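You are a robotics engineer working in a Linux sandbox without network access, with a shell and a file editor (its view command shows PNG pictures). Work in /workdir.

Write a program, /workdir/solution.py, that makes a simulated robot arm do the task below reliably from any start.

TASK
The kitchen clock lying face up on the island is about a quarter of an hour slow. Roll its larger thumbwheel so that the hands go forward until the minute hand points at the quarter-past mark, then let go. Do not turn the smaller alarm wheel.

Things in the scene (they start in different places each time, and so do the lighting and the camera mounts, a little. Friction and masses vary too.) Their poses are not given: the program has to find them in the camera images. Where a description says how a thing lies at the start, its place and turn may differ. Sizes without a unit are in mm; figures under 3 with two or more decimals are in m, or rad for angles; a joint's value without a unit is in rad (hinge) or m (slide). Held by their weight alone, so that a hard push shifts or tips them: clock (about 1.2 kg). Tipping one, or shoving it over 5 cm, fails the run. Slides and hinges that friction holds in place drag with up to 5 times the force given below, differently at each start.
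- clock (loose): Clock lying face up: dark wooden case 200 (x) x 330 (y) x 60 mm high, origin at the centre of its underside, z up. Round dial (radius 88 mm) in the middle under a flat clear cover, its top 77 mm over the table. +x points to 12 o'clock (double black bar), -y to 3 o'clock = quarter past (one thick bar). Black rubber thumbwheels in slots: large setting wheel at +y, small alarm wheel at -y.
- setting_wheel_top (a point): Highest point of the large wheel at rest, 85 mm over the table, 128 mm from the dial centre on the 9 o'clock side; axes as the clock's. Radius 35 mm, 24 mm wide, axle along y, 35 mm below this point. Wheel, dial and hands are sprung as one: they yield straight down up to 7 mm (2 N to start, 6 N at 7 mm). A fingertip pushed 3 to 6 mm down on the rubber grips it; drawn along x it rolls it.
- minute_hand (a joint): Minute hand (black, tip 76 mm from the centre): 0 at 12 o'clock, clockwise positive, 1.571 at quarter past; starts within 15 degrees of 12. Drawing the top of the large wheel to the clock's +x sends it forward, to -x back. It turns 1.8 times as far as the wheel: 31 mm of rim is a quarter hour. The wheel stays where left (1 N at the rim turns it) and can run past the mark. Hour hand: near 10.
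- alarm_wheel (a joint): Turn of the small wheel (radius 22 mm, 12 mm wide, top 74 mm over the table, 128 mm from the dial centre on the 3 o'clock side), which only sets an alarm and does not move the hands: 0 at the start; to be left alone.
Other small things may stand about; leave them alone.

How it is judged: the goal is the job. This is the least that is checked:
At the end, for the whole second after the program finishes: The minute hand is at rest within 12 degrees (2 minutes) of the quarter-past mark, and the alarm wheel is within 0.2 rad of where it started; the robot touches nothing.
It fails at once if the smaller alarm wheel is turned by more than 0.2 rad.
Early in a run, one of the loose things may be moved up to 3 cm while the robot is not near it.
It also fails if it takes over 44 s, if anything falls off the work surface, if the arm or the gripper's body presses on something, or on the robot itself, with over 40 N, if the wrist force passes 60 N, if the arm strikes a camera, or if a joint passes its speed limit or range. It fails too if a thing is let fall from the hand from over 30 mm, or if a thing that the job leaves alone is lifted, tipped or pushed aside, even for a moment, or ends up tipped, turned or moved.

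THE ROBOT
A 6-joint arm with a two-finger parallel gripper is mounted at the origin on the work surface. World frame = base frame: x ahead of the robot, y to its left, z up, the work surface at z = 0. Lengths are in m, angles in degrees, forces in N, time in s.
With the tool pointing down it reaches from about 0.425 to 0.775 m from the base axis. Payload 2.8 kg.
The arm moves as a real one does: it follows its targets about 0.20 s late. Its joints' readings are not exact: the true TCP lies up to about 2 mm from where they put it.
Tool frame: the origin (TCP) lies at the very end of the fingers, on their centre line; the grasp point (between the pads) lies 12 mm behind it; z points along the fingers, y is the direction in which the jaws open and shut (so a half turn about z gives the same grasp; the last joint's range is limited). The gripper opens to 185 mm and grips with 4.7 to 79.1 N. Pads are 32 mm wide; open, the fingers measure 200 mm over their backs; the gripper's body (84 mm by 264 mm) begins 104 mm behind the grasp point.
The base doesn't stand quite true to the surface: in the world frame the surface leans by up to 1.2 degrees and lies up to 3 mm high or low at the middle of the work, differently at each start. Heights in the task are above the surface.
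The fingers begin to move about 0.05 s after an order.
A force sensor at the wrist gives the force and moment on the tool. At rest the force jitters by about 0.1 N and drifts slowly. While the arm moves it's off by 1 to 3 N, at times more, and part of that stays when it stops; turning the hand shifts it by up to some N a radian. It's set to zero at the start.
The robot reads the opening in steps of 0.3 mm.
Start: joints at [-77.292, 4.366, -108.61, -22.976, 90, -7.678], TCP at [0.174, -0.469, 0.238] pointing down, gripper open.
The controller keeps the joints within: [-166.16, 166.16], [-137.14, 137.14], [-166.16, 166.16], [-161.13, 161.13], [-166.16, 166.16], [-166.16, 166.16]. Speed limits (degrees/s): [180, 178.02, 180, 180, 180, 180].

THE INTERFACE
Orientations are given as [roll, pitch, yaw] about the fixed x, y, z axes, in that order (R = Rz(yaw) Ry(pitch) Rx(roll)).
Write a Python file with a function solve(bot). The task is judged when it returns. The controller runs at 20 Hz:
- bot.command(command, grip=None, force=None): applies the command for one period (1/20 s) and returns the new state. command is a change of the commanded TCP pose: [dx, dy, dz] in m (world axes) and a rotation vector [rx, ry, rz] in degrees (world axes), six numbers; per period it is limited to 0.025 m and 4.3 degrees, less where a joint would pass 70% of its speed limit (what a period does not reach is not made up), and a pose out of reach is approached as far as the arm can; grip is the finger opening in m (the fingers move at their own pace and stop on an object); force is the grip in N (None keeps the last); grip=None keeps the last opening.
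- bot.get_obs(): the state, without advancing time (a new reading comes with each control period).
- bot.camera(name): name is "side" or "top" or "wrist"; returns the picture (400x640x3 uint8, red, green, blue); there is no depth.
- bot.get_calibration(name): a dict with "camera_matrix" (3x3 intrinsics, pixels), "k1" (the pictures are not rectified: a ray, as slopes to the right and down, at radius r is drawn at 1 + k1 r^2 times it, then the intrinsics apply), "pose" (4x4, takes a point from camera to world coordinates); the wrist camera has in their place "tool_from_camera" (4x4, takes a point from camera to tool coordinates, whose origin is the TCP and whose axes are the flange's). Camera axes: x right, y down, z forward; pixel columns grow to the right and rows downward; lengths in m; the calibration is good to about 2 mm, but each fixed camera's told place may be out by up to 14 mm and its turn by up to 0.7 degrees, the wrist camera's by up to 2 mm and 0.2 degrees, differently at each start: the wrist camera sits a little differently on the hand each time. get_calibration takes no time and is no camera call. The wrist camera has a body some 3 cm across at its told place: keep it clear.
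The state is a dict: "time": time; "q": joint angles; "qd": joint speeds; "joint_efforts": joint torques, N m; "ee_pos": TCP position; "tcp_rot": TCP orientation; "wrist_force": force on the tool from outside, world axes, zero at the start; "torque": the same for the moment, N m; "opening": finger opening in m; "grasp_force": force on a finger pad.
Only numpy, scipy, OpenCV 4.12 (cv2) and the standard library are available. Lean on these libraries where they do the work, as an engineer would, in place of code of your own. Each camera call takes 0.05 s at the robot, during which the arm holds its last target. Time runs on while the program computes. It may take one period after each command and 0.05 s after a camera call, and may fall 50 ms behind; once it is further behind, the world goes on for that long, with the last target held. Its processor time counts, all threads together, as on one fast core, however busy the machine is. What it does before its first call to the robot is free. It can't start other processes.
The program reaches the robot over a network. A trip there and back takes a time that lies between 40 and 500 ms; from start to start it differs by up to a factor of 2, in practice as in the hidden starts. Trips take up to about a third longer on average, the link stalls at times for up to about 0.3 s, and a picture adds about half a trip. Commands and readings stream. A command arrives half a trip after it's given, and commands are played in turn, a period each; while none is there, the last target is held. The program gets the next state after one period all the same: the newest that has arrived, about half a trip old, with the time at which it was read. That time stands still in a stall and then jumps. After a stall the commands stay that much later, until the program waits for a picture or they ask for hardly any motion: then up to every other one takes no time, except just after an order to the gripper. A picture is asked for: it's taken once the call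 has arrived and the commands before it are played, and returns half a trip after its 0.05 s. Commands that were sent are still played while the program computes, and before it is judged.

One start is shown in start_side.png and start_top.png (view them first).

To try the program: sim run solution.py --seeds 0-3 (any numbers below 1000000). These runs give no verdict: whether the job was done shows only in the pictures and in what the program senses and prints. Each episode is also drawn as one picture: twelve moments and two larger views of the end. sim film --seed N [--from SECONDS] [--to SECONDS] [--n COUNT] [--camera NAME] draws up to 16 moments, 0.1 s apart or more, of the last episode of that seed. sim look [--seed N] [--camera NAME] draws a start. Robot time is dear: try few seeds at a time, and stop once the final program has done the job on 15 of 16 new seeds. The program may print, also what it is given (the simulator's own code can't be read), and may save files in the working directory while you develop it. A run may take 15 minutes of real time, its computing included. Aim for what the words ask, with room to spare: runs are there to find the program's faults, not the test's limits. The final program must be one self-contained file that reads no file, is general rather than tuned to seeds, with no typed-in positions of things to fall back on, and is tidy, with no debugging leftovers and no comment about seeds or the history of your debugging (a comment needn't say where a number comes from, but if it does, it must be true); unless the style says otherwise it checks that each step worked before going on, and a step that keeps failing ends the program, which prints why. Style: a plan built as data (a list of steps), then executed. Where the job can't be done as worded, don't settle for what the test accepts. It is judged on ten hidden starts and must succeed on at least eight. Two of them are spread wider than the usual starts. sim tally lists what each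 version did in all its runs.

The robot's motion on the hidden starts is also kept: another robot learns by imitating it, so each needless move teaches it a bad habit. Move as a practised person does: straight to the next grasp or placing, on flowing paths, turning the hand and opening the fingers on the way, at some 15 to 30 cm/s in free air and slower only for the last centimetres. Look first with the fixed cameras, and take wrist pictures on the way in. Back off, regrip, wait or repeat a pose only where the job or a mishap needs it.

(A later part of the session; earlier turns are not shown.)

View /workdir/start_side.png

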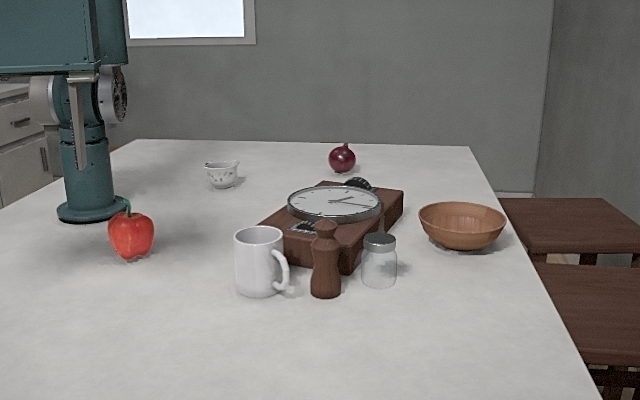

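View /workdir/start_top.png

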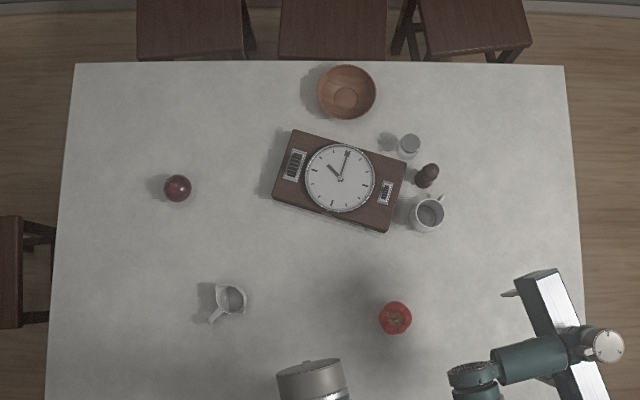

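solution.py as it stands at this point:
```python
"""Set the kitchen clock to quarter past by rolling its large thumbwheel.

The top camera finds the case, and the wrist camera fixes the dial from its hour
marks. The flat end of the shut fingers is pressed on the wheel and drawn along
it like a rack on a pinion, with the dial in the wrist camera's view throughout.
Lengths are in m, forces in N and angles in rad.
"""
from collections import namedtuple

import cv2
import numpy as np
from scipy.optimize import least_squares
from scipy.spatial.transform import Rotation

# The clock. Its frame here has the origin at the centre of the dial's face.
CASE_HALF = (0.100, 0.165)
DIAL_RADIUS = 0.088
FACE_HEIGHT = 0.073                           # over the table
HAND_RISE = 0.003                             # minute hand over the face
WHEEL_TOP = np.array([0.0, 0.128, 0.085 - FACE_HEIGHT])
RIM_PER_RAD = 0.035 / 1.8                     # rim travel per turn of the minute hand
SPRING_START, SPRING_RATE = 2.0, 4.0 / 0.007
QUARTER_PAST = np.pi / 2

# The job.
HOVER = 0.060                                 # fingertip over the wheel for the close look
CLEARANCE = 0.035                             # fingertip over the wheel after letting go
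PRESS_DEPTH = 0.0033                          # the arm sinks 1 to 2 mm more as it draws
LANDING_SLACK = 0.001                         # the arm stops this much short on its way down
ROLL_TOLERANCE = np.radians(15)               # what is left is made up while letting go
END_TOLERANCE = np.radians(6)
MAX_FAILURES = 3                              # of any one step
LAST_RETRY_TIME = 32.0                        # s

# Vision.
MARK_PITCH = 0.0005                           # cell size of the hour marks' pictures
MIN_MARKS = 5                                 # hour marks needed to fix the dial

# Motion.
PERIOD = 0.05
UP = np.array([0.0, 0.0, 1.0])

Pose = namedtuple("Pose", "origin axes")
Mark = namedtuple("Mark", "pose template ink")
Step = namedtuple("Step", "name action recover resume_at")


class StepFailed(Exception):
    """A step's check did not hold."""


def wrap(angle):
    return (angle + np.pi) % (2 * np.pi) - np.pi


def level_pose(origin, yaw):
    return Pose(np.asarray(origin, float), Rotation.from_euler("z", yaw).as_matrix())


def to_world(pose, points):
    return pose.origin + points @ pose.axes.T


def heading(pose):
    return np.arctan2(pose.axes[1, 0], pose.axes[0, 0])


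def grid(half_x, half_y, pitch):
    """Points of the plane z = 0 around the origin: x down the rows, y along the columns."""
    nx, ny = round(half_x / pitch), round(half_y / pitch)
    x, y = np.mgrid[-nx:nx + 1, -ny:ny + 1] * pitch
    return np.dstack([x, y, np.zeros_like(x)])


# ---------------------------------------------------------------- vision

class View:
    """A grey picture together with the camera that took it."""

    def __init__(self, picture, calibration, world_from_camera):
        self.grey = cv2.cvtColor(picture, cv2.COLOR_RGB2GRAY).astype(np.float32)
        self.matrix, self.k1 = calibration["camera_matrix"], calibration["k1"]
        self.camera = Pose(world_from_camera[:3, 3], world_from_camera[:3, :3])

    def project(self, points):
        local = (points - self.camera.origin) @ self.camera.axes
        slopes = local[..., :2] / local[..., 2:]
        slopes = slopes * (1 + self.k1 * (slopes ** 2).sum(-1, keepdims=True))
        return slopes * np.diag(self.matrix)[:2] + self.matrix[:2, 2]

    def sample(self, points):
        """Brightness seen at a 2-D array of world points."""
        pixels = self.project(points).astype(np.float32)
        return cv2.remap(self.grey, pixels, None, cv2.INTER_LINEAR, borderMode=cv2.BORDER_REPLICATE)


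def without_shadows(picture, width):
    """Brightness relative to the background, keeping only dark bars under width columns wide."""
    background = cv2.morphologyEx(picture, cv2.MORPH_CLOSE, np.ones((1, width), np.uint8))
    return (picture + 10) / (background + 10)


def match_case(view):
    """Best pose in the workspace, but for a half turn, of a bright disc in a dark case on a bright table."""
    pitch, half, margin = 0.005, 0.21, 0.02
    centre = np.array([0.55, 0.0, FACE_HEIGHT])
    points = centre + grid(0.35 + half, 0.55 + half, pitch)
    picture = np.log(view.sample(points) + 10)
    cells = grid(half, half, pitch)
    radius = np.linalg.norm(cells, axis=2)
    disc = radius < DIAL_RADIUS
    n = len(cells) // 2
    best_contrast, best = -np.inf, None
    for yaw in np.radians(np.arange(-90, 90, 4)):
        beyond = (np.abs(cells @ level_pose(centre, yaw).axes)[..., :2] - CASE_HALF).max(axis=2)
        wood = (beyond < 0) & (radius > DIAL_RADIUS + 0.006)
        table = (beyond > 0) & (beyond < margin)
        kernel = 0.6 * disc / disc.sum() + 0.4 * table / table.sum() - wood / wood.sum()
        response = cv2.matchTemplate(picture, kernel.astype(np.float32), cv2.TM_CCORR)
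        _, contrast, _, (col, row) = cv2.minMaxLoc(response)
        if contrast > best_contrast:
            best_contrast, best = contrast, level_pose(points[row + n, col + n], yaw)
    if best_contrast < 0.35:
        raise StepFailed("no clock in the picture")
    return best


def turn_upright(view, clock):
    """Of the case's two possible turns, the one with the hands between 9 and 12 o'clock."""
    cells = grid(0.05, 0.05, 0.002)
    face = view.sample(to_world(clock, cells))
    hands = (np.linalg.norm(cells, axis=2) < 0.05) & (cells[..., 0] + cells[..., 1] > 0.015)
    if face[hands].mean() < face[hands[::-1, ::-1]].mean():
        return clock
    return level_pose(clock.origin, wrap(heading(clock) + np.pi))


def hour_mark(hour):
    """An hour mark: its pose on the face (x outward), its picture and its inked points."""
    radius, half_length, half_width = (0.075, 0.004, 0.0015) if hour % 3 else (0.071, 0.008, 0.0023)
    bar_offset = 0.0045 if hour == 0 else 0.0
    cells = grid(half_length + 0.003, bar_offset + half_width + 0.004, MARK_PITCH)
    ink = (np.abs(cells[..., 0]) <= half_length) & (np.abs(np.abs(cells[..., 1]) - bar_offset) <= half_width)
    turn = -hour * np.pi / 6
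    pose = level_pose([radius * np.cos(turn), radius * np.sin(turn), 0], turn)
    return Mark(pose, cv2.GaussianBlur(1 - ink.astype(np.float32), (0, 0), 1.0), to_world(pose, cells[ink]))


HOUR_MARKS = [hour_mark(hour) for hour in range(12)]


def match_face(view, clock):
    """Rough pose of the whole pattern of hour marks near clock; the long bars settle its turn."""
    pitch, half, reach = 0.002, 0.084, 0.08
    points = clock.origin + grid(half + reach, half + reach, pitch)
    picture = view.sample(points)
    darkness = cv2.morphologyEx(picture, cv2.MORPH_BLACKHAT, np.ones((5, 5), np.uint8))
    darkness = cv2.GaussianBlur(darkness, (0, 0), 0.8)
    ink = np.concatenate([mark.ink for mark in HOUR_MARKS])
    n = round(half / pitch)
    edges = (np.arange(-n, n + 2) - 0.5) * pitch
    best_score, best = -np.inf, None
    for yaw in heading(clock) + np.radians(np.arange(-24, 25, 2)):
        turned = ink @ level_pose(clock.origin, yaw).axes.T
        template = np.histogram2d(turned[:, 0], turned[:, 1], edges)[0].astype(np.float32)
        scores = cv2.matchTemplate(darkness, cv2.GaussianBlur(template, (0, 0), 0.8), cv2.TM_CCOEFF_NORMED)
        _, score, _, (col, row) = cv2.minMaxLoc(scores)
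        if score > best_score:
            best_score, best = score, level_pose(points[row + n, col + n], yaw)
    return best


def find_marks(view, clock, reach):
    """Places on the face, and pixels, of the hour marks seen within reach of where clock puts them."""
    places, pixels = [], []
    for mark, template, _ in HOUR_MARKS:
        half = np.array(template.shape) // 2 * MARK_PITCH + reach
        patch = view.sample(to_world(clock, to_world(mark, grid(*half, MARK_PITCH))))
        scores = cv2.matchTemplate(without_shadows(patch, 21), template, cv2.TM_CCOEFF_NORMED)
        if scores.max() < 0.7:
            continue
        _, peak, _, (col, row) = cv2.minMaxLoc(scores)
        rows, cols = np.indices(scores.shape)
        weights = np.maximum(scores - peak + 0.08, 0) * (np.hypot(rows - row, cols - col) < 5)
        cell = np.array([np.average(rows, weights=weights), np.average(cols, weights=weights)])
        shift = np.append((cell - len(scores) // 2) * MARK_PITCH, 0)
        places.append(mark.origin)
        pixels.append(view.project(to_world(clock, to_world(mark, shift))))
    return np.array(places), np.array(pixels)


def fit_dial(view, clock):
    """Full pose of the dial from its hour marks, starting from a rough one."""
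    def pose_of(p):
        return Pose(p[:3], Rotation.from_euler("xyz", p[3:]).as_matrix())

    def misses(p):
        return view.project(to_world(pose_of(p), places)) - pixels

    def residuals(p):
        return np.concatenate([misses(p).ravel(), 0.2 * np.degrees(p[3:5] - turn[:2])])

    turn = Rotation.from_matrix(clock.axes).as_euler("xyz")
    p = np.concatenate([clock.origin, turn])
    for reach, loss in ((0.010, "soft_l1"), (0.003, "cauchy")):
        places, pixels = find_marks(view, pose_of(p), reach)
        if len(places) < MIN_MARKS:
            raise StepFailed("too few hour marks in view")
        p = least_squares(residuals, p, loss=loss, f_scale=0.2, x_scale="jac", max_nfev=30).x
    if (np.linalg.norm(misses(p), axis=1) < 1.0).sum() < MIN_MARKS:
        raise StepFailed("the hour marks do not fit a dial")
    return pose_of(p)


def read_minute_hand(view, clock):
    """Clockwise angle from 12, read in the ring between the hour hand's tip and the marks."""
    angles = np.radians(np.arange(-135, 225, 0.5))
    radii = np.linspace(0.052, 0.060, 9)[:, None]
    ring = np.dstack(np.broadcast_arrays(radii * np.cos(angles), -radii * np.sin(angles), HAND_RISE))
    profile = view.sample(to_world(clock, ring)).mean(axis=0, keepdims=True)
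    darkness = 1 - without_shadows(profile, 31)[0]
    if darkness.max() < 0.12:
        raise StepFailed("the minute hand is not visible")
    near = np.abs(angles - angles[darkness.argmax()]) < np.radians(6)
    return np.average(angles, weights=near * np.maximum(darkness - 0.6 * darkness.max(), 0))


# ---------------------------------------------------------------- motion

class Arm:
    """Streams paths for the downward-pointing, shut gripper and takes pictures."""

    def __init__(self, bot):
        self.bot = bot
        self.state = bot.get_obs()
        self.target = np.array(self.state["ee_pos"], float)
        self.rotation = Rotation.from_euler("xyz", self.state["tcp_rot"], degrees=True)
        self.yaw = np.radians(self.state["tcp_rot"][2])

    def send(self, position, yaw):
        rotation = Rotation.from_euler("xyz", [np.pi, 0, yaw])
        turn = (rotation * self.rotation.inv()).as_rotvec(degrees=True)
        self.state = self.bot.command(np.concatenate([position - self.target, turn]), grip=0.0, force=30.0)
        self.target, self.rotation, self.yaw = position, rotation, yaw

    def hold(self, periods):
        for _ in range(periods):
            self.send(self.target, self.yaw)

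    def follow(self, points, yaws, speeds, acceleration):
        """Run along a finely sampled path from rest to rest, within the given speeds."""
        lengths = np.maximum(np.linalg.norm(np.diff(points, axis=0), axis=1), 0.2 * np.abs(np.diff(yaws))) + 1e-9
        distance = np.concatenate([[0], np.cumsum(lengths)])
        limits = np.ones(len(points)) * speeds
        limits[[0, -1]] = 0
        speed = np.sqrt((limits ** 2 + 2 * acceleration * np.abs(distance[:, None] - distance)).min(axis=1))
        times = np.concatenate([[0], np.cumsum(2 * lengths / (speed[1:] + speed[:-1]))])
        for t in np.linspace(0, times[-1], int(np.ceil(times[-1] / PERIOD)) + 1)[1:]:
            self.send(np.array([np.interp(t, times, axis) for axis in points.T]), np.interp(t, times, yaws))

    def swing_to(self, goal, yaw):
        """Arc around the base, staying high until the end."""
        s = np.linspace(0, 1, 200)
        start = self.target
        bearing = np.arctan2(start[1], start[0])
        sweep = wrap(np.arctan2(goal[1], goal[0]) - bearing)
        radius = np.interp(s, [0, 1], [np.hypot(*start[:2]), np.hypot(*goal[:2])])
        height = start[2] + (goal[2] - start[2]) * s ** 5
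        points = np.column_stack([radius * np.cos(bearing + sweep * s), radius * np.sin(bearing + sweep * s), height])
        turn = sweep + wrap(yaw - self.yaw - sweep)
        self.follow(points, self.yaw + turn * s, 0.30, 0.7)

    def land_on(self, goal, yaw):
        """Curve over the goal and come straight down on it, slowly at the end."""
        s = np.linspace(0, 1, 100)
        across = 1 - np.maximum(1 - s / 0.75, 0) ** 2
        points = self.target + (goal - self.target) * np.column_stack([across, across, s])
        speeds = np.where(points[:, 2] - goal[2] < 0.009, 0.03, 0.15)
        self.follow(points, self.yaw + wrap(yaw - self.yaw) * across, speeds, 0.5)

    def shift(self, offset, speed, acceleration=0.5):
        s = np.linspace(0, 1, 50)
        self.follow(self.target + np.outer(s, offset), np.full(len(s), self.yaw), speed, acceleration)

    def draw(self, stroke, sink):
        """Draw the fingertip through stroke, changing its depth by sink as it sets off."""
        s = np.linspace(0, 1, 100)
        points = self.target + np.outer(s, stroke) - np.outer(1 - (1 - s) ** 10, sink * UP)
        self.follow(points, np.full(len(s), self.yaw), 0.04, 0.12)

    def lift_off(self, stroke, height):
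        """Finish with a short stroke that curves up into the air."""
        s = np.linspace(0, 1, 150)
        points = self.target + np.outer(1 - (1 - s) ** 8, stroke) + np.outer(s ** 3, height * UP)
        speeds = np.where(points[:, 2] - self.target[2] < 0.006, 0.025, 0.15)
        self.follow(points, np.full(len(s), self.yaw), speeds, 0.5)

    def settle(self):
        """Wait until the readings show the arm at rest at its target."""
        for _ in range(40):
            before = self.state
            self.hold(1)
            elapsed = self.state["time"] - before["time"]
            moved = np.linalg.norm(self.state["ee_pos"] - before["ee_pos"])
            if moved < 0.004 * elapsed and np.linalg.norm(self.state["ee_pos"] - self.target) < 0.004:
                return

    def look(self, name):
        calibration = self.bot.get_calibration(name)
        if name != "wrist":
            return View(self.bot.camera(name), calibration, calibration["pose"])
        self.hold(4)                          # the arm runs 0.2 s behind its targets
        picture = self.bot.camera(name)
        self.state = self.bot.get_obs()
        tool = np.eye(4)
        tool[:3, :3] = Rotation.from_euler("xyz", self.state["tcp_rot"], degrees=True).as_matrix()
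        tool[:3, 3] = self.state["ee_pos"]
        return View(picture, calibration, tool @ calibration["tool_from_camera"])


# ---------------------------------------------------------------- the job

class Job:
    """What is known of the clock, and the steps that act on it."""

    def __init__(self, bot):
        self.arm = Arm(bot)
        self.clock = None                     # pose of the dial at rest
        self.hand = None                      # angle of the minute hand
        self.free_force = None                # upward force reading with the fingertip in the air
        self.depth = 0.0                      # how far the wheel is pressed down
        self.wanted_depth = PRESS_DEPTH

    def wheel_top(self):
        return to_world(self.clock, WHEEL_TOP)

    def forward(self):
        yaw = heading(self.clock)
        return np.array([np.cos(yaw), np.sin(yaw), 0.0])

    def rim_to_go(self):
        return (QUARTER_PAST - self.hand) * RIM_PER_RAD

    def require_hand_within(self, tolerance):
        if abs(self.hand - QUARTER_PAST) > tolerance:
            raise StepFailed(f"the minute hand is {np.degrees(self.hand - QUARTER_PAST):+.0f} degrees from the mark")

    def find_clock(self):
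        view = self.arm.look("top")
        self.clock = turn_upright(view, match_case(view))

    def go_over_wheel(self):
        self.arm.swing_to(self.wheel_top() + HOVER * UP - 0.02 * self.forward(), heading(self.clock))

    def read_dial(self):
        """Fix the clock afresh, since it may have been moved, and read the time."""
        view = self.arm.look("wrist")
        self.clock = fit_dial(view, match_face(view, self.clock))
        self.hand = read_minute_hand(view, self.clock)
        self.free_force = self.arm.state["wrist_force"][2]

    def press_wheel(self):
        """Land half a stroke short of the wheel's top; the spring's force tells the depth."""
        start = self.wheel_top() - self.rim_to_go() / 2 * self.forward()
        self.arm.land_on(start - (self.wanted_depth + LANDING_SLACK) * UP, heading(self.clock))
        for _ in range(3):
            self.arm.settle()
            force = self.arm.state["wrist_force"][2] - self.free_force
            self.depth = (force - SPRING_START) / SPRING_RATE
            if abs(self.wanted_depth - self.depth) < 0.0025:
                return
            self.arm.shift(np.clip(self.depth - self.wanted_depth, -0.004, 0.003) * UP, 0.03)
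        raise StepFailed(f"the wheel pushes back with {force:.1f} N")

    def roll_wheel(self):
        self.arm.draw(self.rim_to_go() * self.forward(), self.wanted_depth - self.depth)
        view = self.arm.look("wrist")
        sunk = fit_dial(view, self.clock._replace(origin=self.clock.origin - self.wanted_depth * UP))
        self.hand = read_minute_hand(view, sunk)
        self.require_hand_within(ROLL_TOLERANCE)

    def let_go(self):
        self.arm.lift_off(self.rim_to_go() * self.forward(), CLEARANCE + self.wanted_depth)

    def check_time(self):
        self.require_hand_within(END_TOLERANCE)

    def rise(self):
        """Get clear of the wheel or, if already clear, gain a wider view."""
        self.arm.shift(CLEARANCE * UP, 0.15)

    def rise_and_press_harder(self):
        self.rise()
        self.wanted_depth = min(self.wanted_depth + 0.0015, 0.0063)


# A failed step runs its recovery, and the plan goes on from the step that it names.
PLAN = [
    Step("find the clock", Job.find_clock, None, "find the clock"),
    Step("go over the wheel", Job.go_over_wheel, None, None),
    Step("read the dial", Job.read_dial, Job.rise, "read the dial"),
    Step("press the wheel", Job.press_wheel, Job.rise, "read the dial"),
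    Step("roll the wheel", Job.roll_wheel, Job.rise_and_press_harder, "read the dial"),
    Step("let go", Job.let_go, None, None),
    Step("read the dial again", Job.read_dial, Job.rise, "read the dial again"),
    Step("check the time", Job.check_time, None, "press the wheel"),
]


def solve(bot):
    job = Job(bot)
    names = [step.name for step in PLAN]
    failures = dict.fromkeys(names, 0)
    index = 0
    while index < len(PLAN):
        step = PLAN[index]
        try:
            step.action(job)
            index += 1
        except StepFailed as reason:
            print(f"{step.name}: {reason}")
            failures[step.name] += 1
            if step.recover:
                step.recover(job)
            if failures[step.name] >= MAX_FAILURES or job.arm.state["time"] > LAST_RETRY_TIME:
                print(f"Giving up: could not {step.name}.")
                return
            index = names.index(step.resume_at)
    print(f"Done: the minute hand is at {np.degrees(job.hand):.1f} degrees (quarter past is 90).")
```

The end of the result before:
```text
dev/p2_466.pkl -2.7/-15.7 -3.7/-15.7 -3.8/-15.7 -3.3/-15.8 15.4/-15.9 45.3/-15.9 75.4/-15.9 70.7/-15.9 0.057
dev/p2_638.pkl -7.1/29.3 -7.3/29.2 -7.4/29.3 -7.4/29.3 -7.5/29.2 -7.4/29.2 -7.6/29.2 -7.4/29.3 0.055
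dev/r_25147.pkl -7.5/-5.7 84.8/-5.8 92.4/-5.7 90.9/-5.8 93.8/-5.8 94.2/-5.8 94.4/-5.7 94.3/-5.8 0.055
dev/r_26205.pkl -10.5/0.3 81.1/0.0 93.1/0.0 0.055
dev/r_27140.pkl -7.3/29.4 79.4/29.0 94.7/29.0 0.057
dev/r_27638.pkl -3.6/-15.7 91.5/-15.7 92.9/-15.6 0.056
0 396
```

```bash
cd /workdir; cat > dev/kin.py <<'E'
import pickle,glob,numpy as np
np.set_printoptions(precision=4,suppress=True,linewidth=200)
S=[e[-1] for f in glob.glob('dev/*.pkl') for e in pickle.load(open(f,'rb'))['log']]
q=np.radians([s['q'] for s in S]);p=np.array([s['ee_pos'] for s in S])
r=p[:,0]*np.cos(q[:,0])+p[:,1]*np.sin(q[:,0]);t=-p[:,0]*np.sin(q[:,0])+p[:,1]*np.cos(q[:,0])
a=q[:,1];b=a-q[:,2];c=b+q[:,3]
print(t.mean(),t.std(),np.degrees(c).mean(),np.degrees(c).std())
A=np.c_[np.ones_like(a),np.sin(a),np.sin(b),np.cos(b),c-np.pi/2];x=np.linalg.lstsq(A,r,rcond=None);print(x[0],(A@x[0]-r).std())
A=np.c_[np.ones_like(a),np.cos(a),np.cos(b),np.sin(b),c-np.pi/2];y=np.linalg.lstsq(A,p[:,2],rcond=None);print(y[0],(A@y[0]-p[:,2]).std())
print(np.degrees(q).min(0),np.degrees(q).max(0))
for e in pickle.load(open('dev/p2_466.pkl','rb'))['log'][30:56:3]: print(e[1]['q'],np.hypot(*e[1]['ee_pos'][:2]))
E
python3 dev/kin.py
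```

```text
0.06680564025385437 0.0002818008232704134 89.88160384527745 0.16607707719316164
[ 0.2123  0.3639  0.2775 -0.     -0.279 ] 2.0176668316281586e-06
[-0.016   0.3639  0.2775 -0.     -0.2132] 2.7185850875704537e-06
[ -77.2932  -11.7288 -128.7817  -60.2481   89.7711 -100.6758] [ 16.3471  41.0875 -85.4479 -20.7543  90.1828  20.444 ]
[ -55.7821   -9.7716 -123.5623  -23.9161   90.       -4.9844] 0.4105668208405419
[ -50.4874  -11.0507 -124.875   -23.9151   89.9995   -3.3406] 0.40245301870833583
[ -44.8226  -11.679  -125.7     -24.1225   90.0026   -1.4127] 0.3982685645148631
[ -38.9785  -11.7218 -126.0048  -24.5248   90.0004    0.6796] 0.3981657679533529
[ -33.1655  -11.088  -126.0035  -25.1371   90.0009    2.7821] 0.40070263571859627
[ -27.6089   -9.6378 -125.4955  -25.823    90.0004    4.7525] 0.4064768742306186
[ -22.4827   -7.7377 -124.3048  -26.5552   90.0023    6.4747] 0.41686314091555277
[ -17.9193   -5.5751 -122.7996  -27.2047   90.0011    7.887 ] 0.42887362333459866
[ -13.999    -3.3417 -121.0871  -27.7192   89.9993    8.9722] 0.4416656300623912
```

```bash
cd /workdir; python3 - <<'E'
s=open('solution.py').read()
s=s.replace('''        for _ in range(40):
            before''','''        self.hold(LAG_PERIODS)
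        for _ in range(30):
            before''')
s=s.replace("        self.hold(4)                          # the arm runs 0.2 s behind its targets\n","        self.hold(LAG_PERIODS)\n")
s=s.replace("PERIOD = 0.05\n","PERIOD = 0.05\nLAG_PERIODS = 4                               # the arm runs this far behind its targets\n")
s=s.replace('''        self.state = self.bot.get_obs()
        tool =''','''        self.state = self.bot.get_obs()
        if np.linalg.norm(self.state["ee_pos"] - self.target) > 0.01:
            self.target = np.array(self.state["ee_pos"], float)   # the controller cut a move short
        tool =''')
s=s.replace('''        start = self.wheel_top() - self.rim''','''        if self.arm.state["opening"] > 0.005:
            raise StepFailed("the fingers are not shut")
        start = self.wheel_top() - self.rim''')
s=s.replace('''        self.require_hand_within(END_TOLERANCE)
''','''        if self.arm.state["ee_pos"][2] - self.wheel_top()[2] < CLEARANCE / 2:
            raise StepFailed("the fingertip is not clear of the wheel")
        self.require_hand_within(END_TOLERANCE)
''')
open('solution.py','w').write(s)
E
cat solution.py dev/tail.py > dev/dbg.py; sim run dev/dbg.py --seeds 3-8 | grep -v -e "go over" -e "let go" -e "check the time  "
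```

```text
seed 3: ran (8.94 s, 0.2 s of it while the program computed)
  peaks (forces smoothed over 0.04 s; joint_speed as a share of its limit): {'wrist_N': 5.31, 'joint_speed': 0.18}
  printed:
      0.0 find the clock     W [643.4   7.3  85. ] yaw -6
      3.4 read the dial      hand  -7.4 tip-W [-23.8 -15.3  61.8] lag [-0.7  1.7 -2.3] F [0. 0. 0.] depth 0.0 W' [0. 0. 0.] W [649.2  20.5  85.6]
      4.8 press the wheel    hand  -7.4 tip-W [-16.   -0.4  -2.6] lag [-0.6  0.4 -1.7] F [-1.   0.8  3.3] depth 2.2 W' [0. 0. 0.]
      6.4 roll the wheel     hand  88.5 tip-W [16.4 -0.1 -4.5] lag [ 0.1  0.1 -0.8] F [-0.5 -3.   4.1] depth 2.2 W' [ 0.6 -0.8 -3.6]
      7.5 read the dial again hand  88.5 tip-W [17.  -0.  32.9] lag [-0.   0.1  0. ] F [ 0.3 -0.1 -0.1] depth 2.2 W' [-0.1 -0.8  1. ]
    Done: the minute hand is at 88.5 degrees (quarter past is 90).
    file 25147
seed 4: ran (9.49 s, 0.18 s of it while the program computed)
  peaks (forces smoothed over 0.04 s; joint_speed as a share of its limit): {'wrist_N': 6.61, 'joint_speed': 0.18}
  printed:
      0.0 find the clock     W [617.9  93.7  85. ] yaw -22
      3.8 read the dial      hand   1.6 tip-W [-34.1  -9.5  62.6] lag [-1.1  1.2 -1.9] F [0. 0. 0.] depth 0.0 W' [0. 0. 0.] W [635.2  96.   84.3]
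      5.3 press the wheel    hand   1.6 tip-W [-14.4   0.4  -2.4] lag [-0.6 -0.4 -1.9] F [ 0.7 -0.3  4.1] depth 3.7 W' [0. 0. 0.]
      6.9 roll the wheel     hand  88.6 tip-W [15.1 -0.4 -3.1] lag [-0.1  0.4 -0.8] F [-0.3  3.3  4.2] depth 3.7 W' [ 0.8 -1.7 -5.3]
      8.1 read the dial again hand  89.6 tip-W [16.  -1.5 34.3] lag [-0.6  1.5  0.1] F [ 0.1 -0.2 -0.4] depth 3.7 W' [-0.1 -2.4  0.1]
    Done: the minute hand is at 89.6 degrees (quarter past is 90).
    file 26745
seed 5: ran (9.96 s, 0.17 s of it while the program computed)
  peaks (forces smoothed over 0.04 s; joint_speed as a share of its limit): {'wrist_N': 6.13, 'joint_speed': 0.18}
  printed:
      0.0 find the clock     W [577.9 258.7  85. ] yaw -22
      4.2 read the dial      hand -14.1 tip-W [-25.3  -3.6  59.5] lag [-1.6  0.9 -2.1] F [0. 0. 0.] depth 0.0 W' [0. 0. 0.] W [585.2 258.2  87.5]
      5.7 press the wheel    hand -14.1 tip-W [-17.2   0.1  -2.5] lag [-0.5 -0.1 -1.8] F [-1.1  0.8  3.7] depth 3.0 W' [0. 0. 0.]
      7.4 roll the wheel     hand  89.7 tip-W [18.  -0.8 -3.9] lag [-0.3  0.8 -0.7] F [-0.5 -3.5  4.2] depth 3.0 W' [ 1.7 -2.  -4.4]
      8.5 read the dial again hand  89.2 tip-W [17.9 -0.5 33.7] lag [-0.1  0.5  0. ] F [-0.2  0.2 -0.1] depth 3.0 W' [ 1.2 -2.4  0.5]
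    Done: the minute hand is at 89.2 degrees (quarter past is 90).
    file 26312
seed 6: ran (8.66 s, 0.19 s of it while the program computed)
  peaks (forces smoothed over 0.04 s; joint_speed as a share of its limit): {'wrist_N': 5.84, 'joint_speed': 0.19}
  printed:
      0.0 find the clock     W [496.    9.2  85. ] yaw -14
      3.1 read the dial      hand  -3.2 tip-W [-27.3  -5.4  60.3] lag [-1.5  1.  -2.9] F [0. 0. 0.] depth 0.0 W' [0. 0. 0.] W [505.6  10.8  87.6]
      4.6 press the wheel    hand  -3.2 tip-W [-15.2  -0.4  -2.7] lag [-0.6  0.4 -1.6] F [-0.8 -1.   3.4] depth 2.5 W' [0. 0. 0.]
      6.1 roll the wheel     hand  88.3 tip-W [15.8 -0.1 -4.3] lag [-0.   0.1 -0.8] F [-0.8  1.9  4.2] depth 2.5 W' [ 1.7 -0.4 -3. ]
      7.2 read the dial again hand  89.3 tip-W [16.4 -0.7 33. ] lag [-0.1  0.7  0.3] F [ 0.1 -0.3 -0.2] depth 2.5 W' [ 1.2 -0.4  2.1]
    Done: the minute hand is at 89.3 degrees (quarter past is 90).
    file 30592
seed 7: ran (9.25 s, 0.17 s of it while the program computed)
  peaks (forces smoothed over 0.04 s; joint_speed as a share of its limit): {'wrist_N': 5.56, 'joint_speed': 0.18}
  printed:
      0.0 find the clock     W [571.6 206.1  85. ] yaw -34
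      4.0 read the dial      hand  13.0 tip-W [-16.   -5.5  56.8] lag [-1.7  0.7 -2.2] F [0. 0. 0.] depth 0.0 W' [0. 0. 0.] W [572.5 211.8  90.4]
      5.3 press the wheel    hand  13.0 tip-W [-12.5  -0.1  -2.7] lag [-0.6  0.1 -1.6] F [-1.  -1.2  3.4] depth 2.4 W' [0. 0. 0.]
      6.7 roll the wheel     hand  90.2 tip-W [13.4 -0.3 -4.3] lag [-0.3  0.3 -0.9] F [-0.9  0.8  4.3] depth 2.4 W' [ 1.2 -0.7 -4. ]
      7.8 read the dial again hand  89.5 tip-W [13.2 -0.4 33. ] lag [-0.2  0.4  0.1] F [ 0.1  0.1 -0.3] depth 2.4 W' [ 0.5 -1.4  0.5]
    Done: the minute hand is at 89.5 degrees (quarter past is 90).
    file 23050
seed 8: ran (9.02 s, 0.12 s of it while the program computed)
  peaks (forces smoothed over 0.04 s; joint_speed as a share of its limit): {'wrist_N': 5.97, 'joint_speed': 0.19}
  printed:
      0.0 find the clock     W [460.5 177.9  85. ] yaw 2
      3.6 read the dial      hand   2.7 tip-W [-19.6 -10.   62.5] lag [-0.8  1.3 -2.2] F [0. 0. 0.] depth 0.0 W' [0. 0. 0.] W [460.6 186.5  84.7]
      5.0 press the wheel    hand   2.7 tip-W [-14.3  -0.4  -2.7] lag [-0.5  0.4 -1.6] F [-0.8 -0.5  3.6] depth 2.8 W' [0. 0. 0.]
      6.5 roll the wheel     hand  88.7 tip-W [14.7 -0.2 -3.9] lag [ 0.1  0.2 -0.9] F [-0.8  1.4  4.1] depth 2.8 W' [ 0.8 -0.6 -3.7]
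      7.6 read the dial again hand  88.9 tip-W [15.2 -0.8 33.3] lag [0.1 0.8 0.2] F [0.1 0.  0. ] depth 2.8 W' [ 0.4 -0.8  1.4]
    Done: the minute hand is at 88.9 degrees (quarter past is 90).
    file 29407
seed 3 drawn, picture: /workdir/pics/film_13_3.png
seed 4 drawn, picture: /workdir/pics/film_13_4.png
seed 5 drawn, picture: /workdir/pics/film_13_5.png
seed 6 drawn, picture: /workdir/pics/film_13_6.png
seed 7 drawn, picture: /workdir/pics/film_13_7.png
seed 8 drawn, picture: /workdir/pics/film_13_8.png
6 run
```

View /workdir/pics/film_13_5.png

```bash
cd /workdir; sed -n '1,50p;215,440p' solution.py; python3 - <<'E'
import pickle,numpy as np
np.set_printoptions(precision=1,suppress=True,linewidth=200)
D=pickle.load(open('dev/r_26312.pkl','rb'))
for t,c,s in D['log'][::3]: print(t,round(s['time'],2),(np.array(c[:3])*2e4),s['ee_pos']*1e3,round(s['opening']*1e3))
E
```

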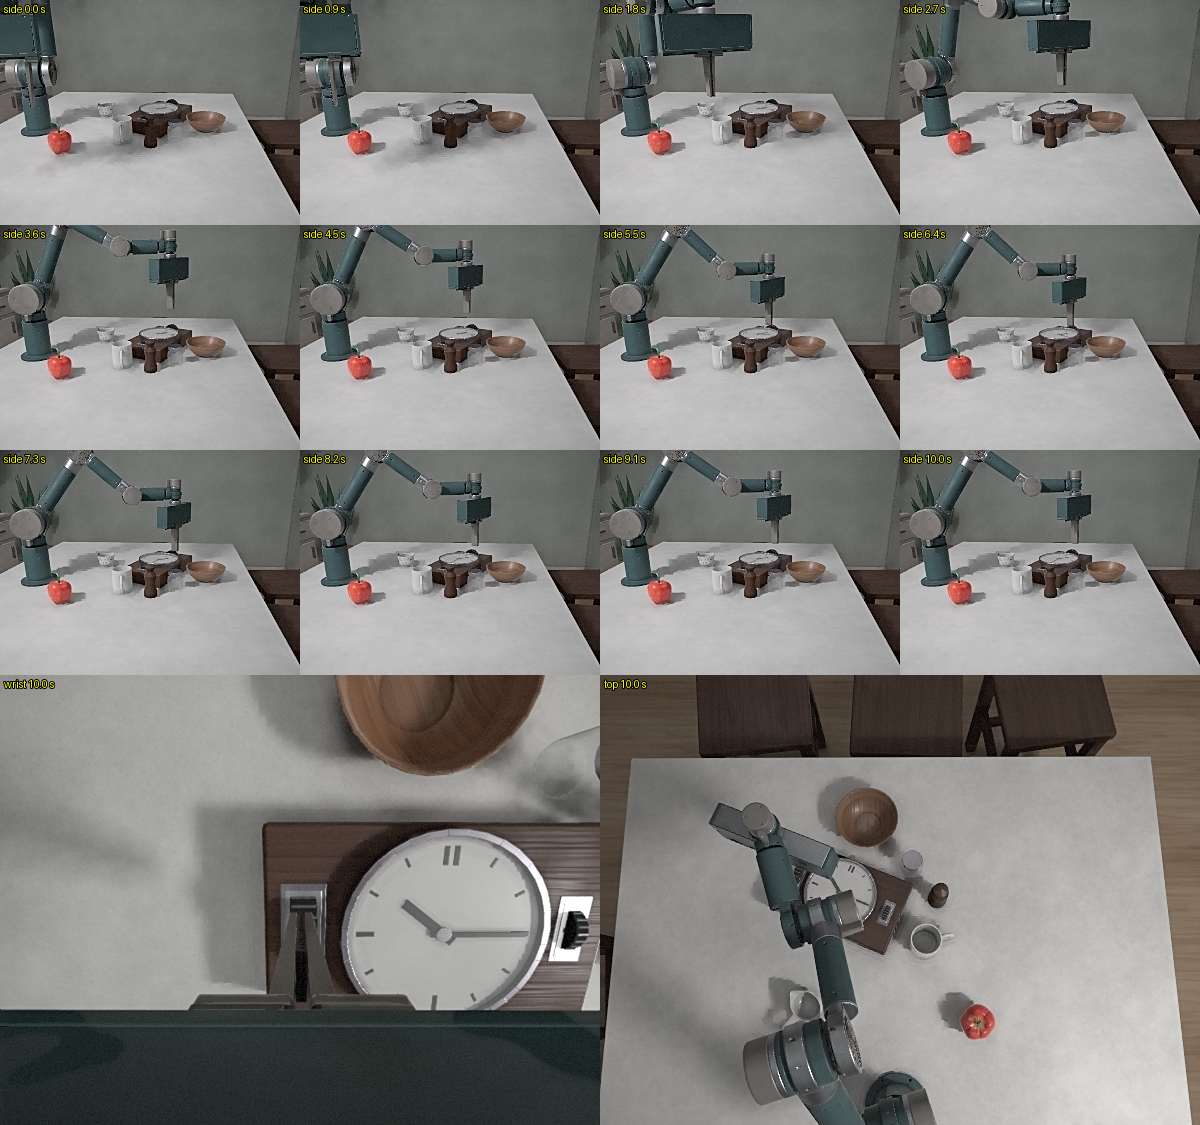

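```text
"""Set the kitchen clock to quarter past by rolling its large thumbwheel.

The top camera finds the case, and the wrist camera fixes the dial from its hour
marks. The flat end of the shut fingers is pressed on the wheel and drawn along
it like a rack on a pinion, with the dial in the wrist camera's view throughout.
Lengths are in m, forces in N and angles in rad.
"""
from collections import namedtuple

import cv2
import numpy as np
from scipy.optimize import least_squares
from scipy.spatial.transform import Rotation

# The clock. Its frame here has the origin at the centre of the dial's face.
CASE_HALF = (0.100, 0.165)
DIAL_RADIUS = 0.088
FACE_HEIGHT = 0.073                           # over the table
HAND_RISE = 0.003                             # minute hand over the face
WHEEL_TOP = np.array([0.0, 0.128, 0.085 - FACE_HEIGHT])
RIM_PER_RAD = 0.035 / 1.8                     # rim travel per turn of the minute hand
SPRING_START, SPRING_RATE = 2.0, 4.0 / 0.007
QUARTER_PAST = np.pi / 2

# The job.
HOVER = 0.060                                 # fingertip over the wheel for the close look
CLEARANCE = 0.035                             # fingertip over the wheel after letting go
PRESS_DEPTH = 0.0033                          # the arm sinks 1 to 2 mm more as it draws
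LANDING_SLACK = 0.001                         # the arm stops this much short on its way down
ROLL_TOLERANCE = np.radians(15)               # what is left is made up while letting go
END_TOLERANCE = np.radians(6)
MAX_FAILURES = 3                              # of any one step
LAST_RETRY_TIME = 32.0                        # s

# Vision.
MARK_PITCH = 0.0005                           # cell size of the hour marks' pictures
MIN_MARKS = 5                                 # hour marks needed to fix the dial

# Motion.
PERIOD = 0.05
LAG_PERIODS = 4                               # the arm runs this far behind its targets
UP = np.array([0.0, 0.0, 1.0])

Pose = namedtuple("Pose", "origin axes")
Mark = namedtuple("Mark", "pose template ink")
Step = namedtuple("Step", "name action recover resume_at")


class StepFailed(Exception):
    """A step's check did not hold."""

def read_minute_hand(view, clock):
    """Clockwise angle from 12, read in the ring between the hour hand's tip and the marks."""
    angles = np.radians(np.arange(-135, 225, 0.5))
    radii = np.linspace(0.052, 0.060, 9)[:, None]
    ring = np.dstack(np.broadcast_arrays(radii * np.cos(angles), -radii * np.sin(angles), HAND_RISE))
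    profile = view.sample(to_world(clock, ring)).mean(axis=0, keepdims=True)
    darkness = 1 - without_shadows(profile, 31)[0]
    if darkness.max() < 0.12:
        raise StepFailed("the minute hand is not visible")
    near = np.abs(angles - angles[darkness.argmax()]) < np.radians(6)
    return np.average(angles, weights=near * np.maximum(darkness - 0.6 * darkness.max(), 0))


# ---------------------------------------------------------------- motion

class Arm:
    """Streams paths for the downward-pointing, shut gripper and takes pictures."""

    def __init__(self, bot):
        self.bot = bot
        self.state = bot.get_obs()
        self.target = np.array(self.state["ee_pos"], float)
        self.rotation = Rotation.from_euler("xyz", self.state["tcp_rot"], degrees=True)
        self.yaw = np.radians(self.state["tcp_rot"][2])

    def send(self, position, yaw):
        rotation = Rotation.from_euler("xyz", [np.pi, 0, yaw])
        turn = (rotation * self.rotation.inv()).as_rotvec(degrees=True)
        self.state = self.bot.command(np.concatenate([position - self.target, turn]), grip=0.0, force=30.0)
        self.target, self.rotation, self.yaw = position, rotation, yaw

    def hold(self, periods):
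        for _ in range(periods):
            self.send(self.target, self.yaw)

    def follow(self, points, yaws, speeds, acceleration):
        """Run along a finely sampled path from rest to rest, within the given speeds."""
        lengths = np.maximum(np.linalg.norm(np.diff(points, axis=0), axis=1), 0.2 * np.abs(np.diff(yaws))) + 1e-9
        distance = np.concatenate([[0], np.cumsum(lengths)])
        limits = np.ones(len(points)) * speeds
        limits[[0, -1]] = 0
        speed = np.sqrt((limits ** 2 + 2 * acceleration * np.abs(distance[:, None] - distance)).min(axis=1))
        times = np.concatenate([[0], np.cumsum(2 * lengths / (speed[1:] + speed[:-1]))])
        for t in np.linspace(0, times[-1], int(np.ceil(times[-1] / PERIOD)) + 1)[1:]:
            self.send(np.array([np.interp(t, times, axis) for axis in points.T]), np.interp(t, times, yaws))

    def swing_to(self, goal, yaw):
        """Arc around the base, staying high until the end."""
        s = np.linspace(0, 1, 200)
        start = self.target
        bearing = np.arctan2(start[1], start[0])
        sweep = wrap(np.arctan2(goal[1], goal[0]) - bearing)
        radius = np.interp(s, [0, 1], [np.hypot(*start[:2]), np.hypot(*goal[:2])])
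        height = start[2] + (goal[2] - start[2]) * s ** 5
        points = np.column_stack([radius * np.cos(bearing + sweep * s), radius * np.sin(bearing + sweep * s), height])
        turn = sweep + wrap(yaw - self.yaw - sweep)
        self.follow(points, self.yaw + turn * s, 0.30, 0.7)

    def land_on(self, goal, yaw):
        """Curve over the goal and come straight down on it, slowly at the end."""
        s = np.linspace(0, 1, 100)
        across = 1 - np.maximum(1 - s / 0.75, 0) ** 2
        points = self.target + (goal - self.target) * np.column_stack([across, across, s])
        speeds = np.where(points[:, 2] - goal[2] < 0.009, 0.03, 0.15)
        self.follow(points, self.yaw + wrap(yaw - self.yaw) * across, speeds, 0.5)

    def shift(self, offset, speed, acceleration=0.5):
        s = np.linspace(0, 1, 50)
        self.follow(self.target + np.outer(s, offset), np.full(len(s), self.yaw), speed, acceleration)

    def draw(self, stroke, sink):
        """Draw the fingertip through stroke, changing its depth by sink as it sets off."""
        s = np.linspace(0, 1, 100)
        points = self.target + np.outer(s, stroke) - np.outer(1 - (1 - s) ** 10, sink * UP)
        self.follow(points, np.full(len(s), self.yaw), 0.04, 0.12)

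    def lift_off(self, stroke, height):
        """Finish with a short stroke that curves up into the air."""
        s = np.linspace(0, 1, 150)
        points = self.target + np.outer(1 - (1 - s) ** 8, stroke) + np.outer(s ** 3, height * UP)
        speeds = np.where(points[:, 2] - self.target[2] < 0.006, 0.025, 0.15)
        self.follow(points, np.full(len(s), self.yaw), speeds, 0.5)

    def settle(self):
        """Wait until the readings show the arm at rest at its target."""
        self.hold(LAG_PERIODS)
        for _ in range(30):
            before = self.state
            self.hold(1)
            elapsed = self.state["time"] - before["time"]
            moved = np.linalg.norm(self.state["ee_pos"] - before["ee_pos"])
            if moved < 0.004 * elapsed and np.linalg.norm(self.state["ee_pos"] - self.target) < 0.004:
                return

    def look(self, name):
        calibration = self.bot.get_calibration(name)
        if name != "wrist":
            return View(self.bot.camera(name), calibration, calibration["pose"])
        self.hold(LAG_PERIODS)
        picture = self.bot.camera(name)
        self.state = self.bot.get_obs()
        if np.linalg.norm(self.state["ee_pos"] - self.target) > 0.01:
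            self.target = np.array(self.state["ee_pos"], float)   # the controller cut a move short
        tool = np.eye(4)
        tool[:3, :3] = Rotation.from_euler("xyz", self.state["tcp_rot"], degrees=True).as_matrix()
        tool[:3, 3] = self.state["ee_pos"]
        return View(picture, calibration, tool @ calibration["tool_from_camera"])


# ---------------------------------------------------------------- the job

class Job:
    """What is known of the clock, and the steps that act on it."""

    def __init__(self, bot):
        self.arm = Arm(bot)
        self.clock = None                     # pose of the dial at rest
        self.hand = None                      # angle of the minute hand
        self.free_force = None                # upward force reading with the fingertip in the air
        self.depth = 0.0                      # how far the wheel is pressed down
        self.wanted_depth = PRESS_DEPTH

    def wheel_top(self):
        return to_world(self.clock, WHEEL_TOP)

    def forward(self):
        yaw = heading(self.clock)
        return np.array([np.cos(yaw), np.sin(yaw), 0.0])

    def rim_to_go(self):
        return (QUARTER_PAST - self.hand) * RIM_PER_RAD

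    def require_hand_within(self, tolerance):
        if abs(self.hand - QUARTER_PAST) > tolerance:
            raise StepFailed(f"the minute hand is {np.degrees(self.hand - QUARTER_PAST):+.0f} degrees from the mark")

    def find_clock(self):
        view = self.arm.look("top")
        self.clock = turn_upright(view, match_case(view))

    def go_over_wheel(self):
        self.arm.swing_to(self.wheel_top() + HOVER * UP - 0.02 * self.forward(), heading(self.clock))

    def read_dial(self):
        """Fix the clock afresh, since it may have been moved, and read the time."""
        view = self.arm.look("wrist")
        self.clock = fit_dial(view, match_face(view, self.clock))
        self.hand = read_minute_hand(view, self.clock)
        self.free_force = self.arm.state["wrist_force"][2]

    def press_wheel(self):
        """Land half a stroke short of the wheel's top; the spring's force tells the depth."""
        if self.arm.state["opening"] > 0.005:
            raise StepFailed("the fingers are not shut")
        start = self.wheel_top() - self.rim_to_go() / 2 * self.forward()
        self.arm.land_on(start - (self.wanted_depth + LANDING_SLACK) * UP, heading(self.clock))
        for _ in range(3):
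            self.arm.settle()
            force = self.arm.state["wrist_force"][2] - self.free_force
            self.depth = (force - SPRING_START) / SPRING_RATE
            if abs(self.wanted_depth - self.depth) < 0.0025:
                return
            self.arm.shift(np.clip(self.depth - self.wanted_depth, -0.004, 0.003) * UP, 0.03)
        raise StepFailed(f"the wheel pushes back with {force:.1f} N")

    def roll_wheel(self):
        self.arm.draw(self.rim_to_go() * self.forward(), self.wanted_depth - self.depth)
        view = self.arm.look("wrist")
        sunk = fit_dial(view, self.clock._replace(origin=self.clock.origin - self.wanted_depth * UP))
        self.hand = read_minute_hand(view, sunk)
        self.require_hand_within(ROLL_TOLERANCE)

    def let_go(self):
        self.arm.lift_off(self.rim_to_go() * self.forward(), CLEARANCE + self.wanted_depth)

    def check_time(self):
        if self.arm.state["ee_pos"][2] - self.wheel_top()[2] < CLEARANCE / 2:
            raise StepFailed("the fingertip is not clear of the wheel")
        self.require_hand_within(END_TOLERANCE)

    def rise(self):
        """Get clear of the wheel or, if already clear, gain a wider view."""
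        self.arm.shift(CLEARANCE * UP, 0.15)

    def rise_and_press_harder(self):
        self.rise()
        self.wanted_depth = min(self.wanted_depth + 0.0015, 0.0063)


# A failed step runs its recovery, and the plan goes on from the step that it names.
PLAN = [
    Step("find the clock", Job.find_clock, None, "find the clock"),
    Step("go over the wheel", Job.go_over_wheel, None, None),
    Step("read the dial", Job.read_dial, Job.rise, "read the dial"),
    Step("press the wheel", Job.press_wheel, Job.rise, "read the dial"),
    Step("roll the wheel", Job.roll_wheel, Job.rise_and_press_harder, "read the dial"),
    Step("let go", Job.let_go, None, None),
    Step("read the dial again", Job.read_dial, Job.rise, "read the dial again"),
    Step("check the time", Job.check_time, None, "press the wheel"),
]


def solve(bot):
    job = Job(bot)
    names = [step.name for step in PLAN]
    failures = dict.fromkeys(names, 0)
    index = 0
    while index < len(PLAN):
        step = PLAN[index]
        try:
            step.action(job)
            index += 1
        except StepFailed as reason:
            print(f"{step.name}: {reason}")
            failures[step.name] += 1
            if step.recover:
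                step.recover(job)
            if failures[step.name] >= MAX_FAILURES or job.arm.state["time"] > LAST_RETRY_TIME:
                print(f"Giving up: could not {step.name}.")
                return
            index = names.index(step.resume_at)
    print(f"Done: the minute hand is at {np.degrees(job.hand):.1f} degrees (quarter past is 90).")
go over the wheel 0.28 [37.4  8.2 -0. ] [ 174.1 -468.2  237.7] 185
go over the wheel 0.42 [118.   28.2  -0. ] [ 174.1 -468.4  237.9] 183
go over the wheel 0.57 [216.1  63.6  -0. ] [ 176.1 -467.7  238. ] 158
go over the wheel 0.72 [279.  107.3  -0. ] [ 189.6 -464.9  239.3] 130
go over the wheel 0.88 [268.4 131.6  -0.1] [ 217.  -457.5  239.4] 102
go over the wheel 1.02 [255.9 154.4  -0.2] [ 254.6 -444.7  239.7] 74
go over the wheel 1.18 [241.7 175.8  -0.6] [ 294.9 -427.4  240.3] 46
go over the wheel 1.32 [225.9 195.7  -1.2] [ 334.1 -405.8  240.4] 17
go over the wheel 1.48 [208.7 213.9  -2.2] [ 371.3 -380.6  240.3] 1
go over the wheel 1.62 [190.2 230.5  -3.7] [ 406.3 -352.3  240.2] 0
go over the wheel 1.77 [170.7 245.3  -5.8] [ 438.7 -321.1  239.9] 0
go over the wheel 1.93 [150.1 258.3  -8.7] [ 468.5 -287.3  239.4] 0
go over the wheel 2.08 [128.8 269.4 -12.5] [ 495.3 -251.2  238.7] 0
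go over the wheel 2.23 [106.9 278.6 -17.3] [ 519.1 -213.1  237.5] 0
go over the wheel 2.38 [ 84.6 285.7 -23.2] [ 539.5 -173.1  235.7] 0
go over the wheel 2.52 [ 62.  290.8 -30.4] [ 556.2 -131.4  232.8] 0
go over the wheel 2.67 [ 39.3 293.7 -38.9] [569.4 -88.6 229. ] 0
go over the wheel 2.83 [ 16.9 294.4 -48.8] [580.1 -45.3 224.9] 0
go over the wheel 2.98 [ -5.1 292.7 -60.1] [587.3  -1.4 219.6] 0
go over the wheel 3.12 [-26.2 288.7 -72.7] [591.1  42.7 212.9] 0
go over the wheel 3.27 [-46.4 282.3 -86.4] [591.7  86.8 204.5] 0
go over the wheel 3.42 [-63.2 267.3 -98.5] [589.7 130.5 195.1] 0
go over the wheel 3.58 [-50.3 169.8 -72.4] [585.8 173.6 185.1] 0
go over the wheel 3.73 [-20.7  62.8 -29. ] [578.1 213.8 172.1] 0
read the dial 3.88 [0. 0. 0.] [569.6 243.9 159.8] 0
read the dial 4.03 [0. 0. 0.] [563.1 259.5 151. ] 0
press the wheel 4.44 [ 21.1  -2.4 -55.8] [560.  265.2 146.3] 0
press the wheel 4.59 [  32.7   -3.8 -127.7] [560.2 265.5 145.6] 0
press the wheel 4.74 [   9.1   -1.1 -123. ] [562.3 266.2 139.9] 0
press the wheel 4.89 [  0.    0.  -51.4] [565.3 267.3 124.4] 0
press the wheel 5.04 [  0.    0.  -29.4] [566.6 267.  105.5] 0
press the wheel 5.19 [  0.    0.  -27.9] [567.5 266.1  94.5] 0
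press the wheel 5.34 [0. 0. 0.] [568.8 265.3  89.7] 0
press the wheel 5.49 [0. 0. 0.] [569.3 265.1  86.3] 0
press the wheel 5.64 [0. 0. 0.] [569.4 265.   85.1] 0
roll the wheel 5.79 [ 6.6 -2.8 -0.5] [569.4 265.   84.8] 0
roll the wheel 5.94 [23.5 -9.9 -0.8] [569.4 264.9  84.6] 0
roll the wheel 6.09 [ 35.9 -15.1  -0.3] [569.3 264.5  83.7] 0
roll the wheel 6.24 [ 35.9 -15.1  -0. ] [571.4 262.9  82.7] 0
roll the wheel 6.39 [ 35.9 -15.1  -0. ] [576.8 260.8  83.1] 0
roll the wheel 6.54 [ 35.9 -15.1  -0. ] [582.3 258.4  83.3] 0
roll the wheel 6.69 [ 28.9 -12.1  -0. ] [587.7 256.2  83.4] 0
roll the wheel 6.84 [13.  -5.4 -0. ] [593.1 253.9  83.4] 0
roll the wheel 6.99 [0. 0. 0.] [597.8 252.   83.5] 0
roll the wheel 7.14 [0. 0. 0.] [600.5 250.9  83.6] 0
let go 7.52 [ 0.  -0.  24.3] [601.5 250.6  83.6] 0
let go 7.67 [ 0. -0. 28.] [601.5 250.6  83.6] 0
let go 7.82 [ 0.  -0.  96.3] [601.2 250.5  84.1] 0
let go 7.97 [ 0.  -0.  82.4] [600.8 250.5  89. ] 0
let go 8.12 [ 0.   0.  13.4] [600.7 250.5 100.6] 0
read the dial again 8.27 [0. 0. 0.] [602.3 251.  115.4] 0
```

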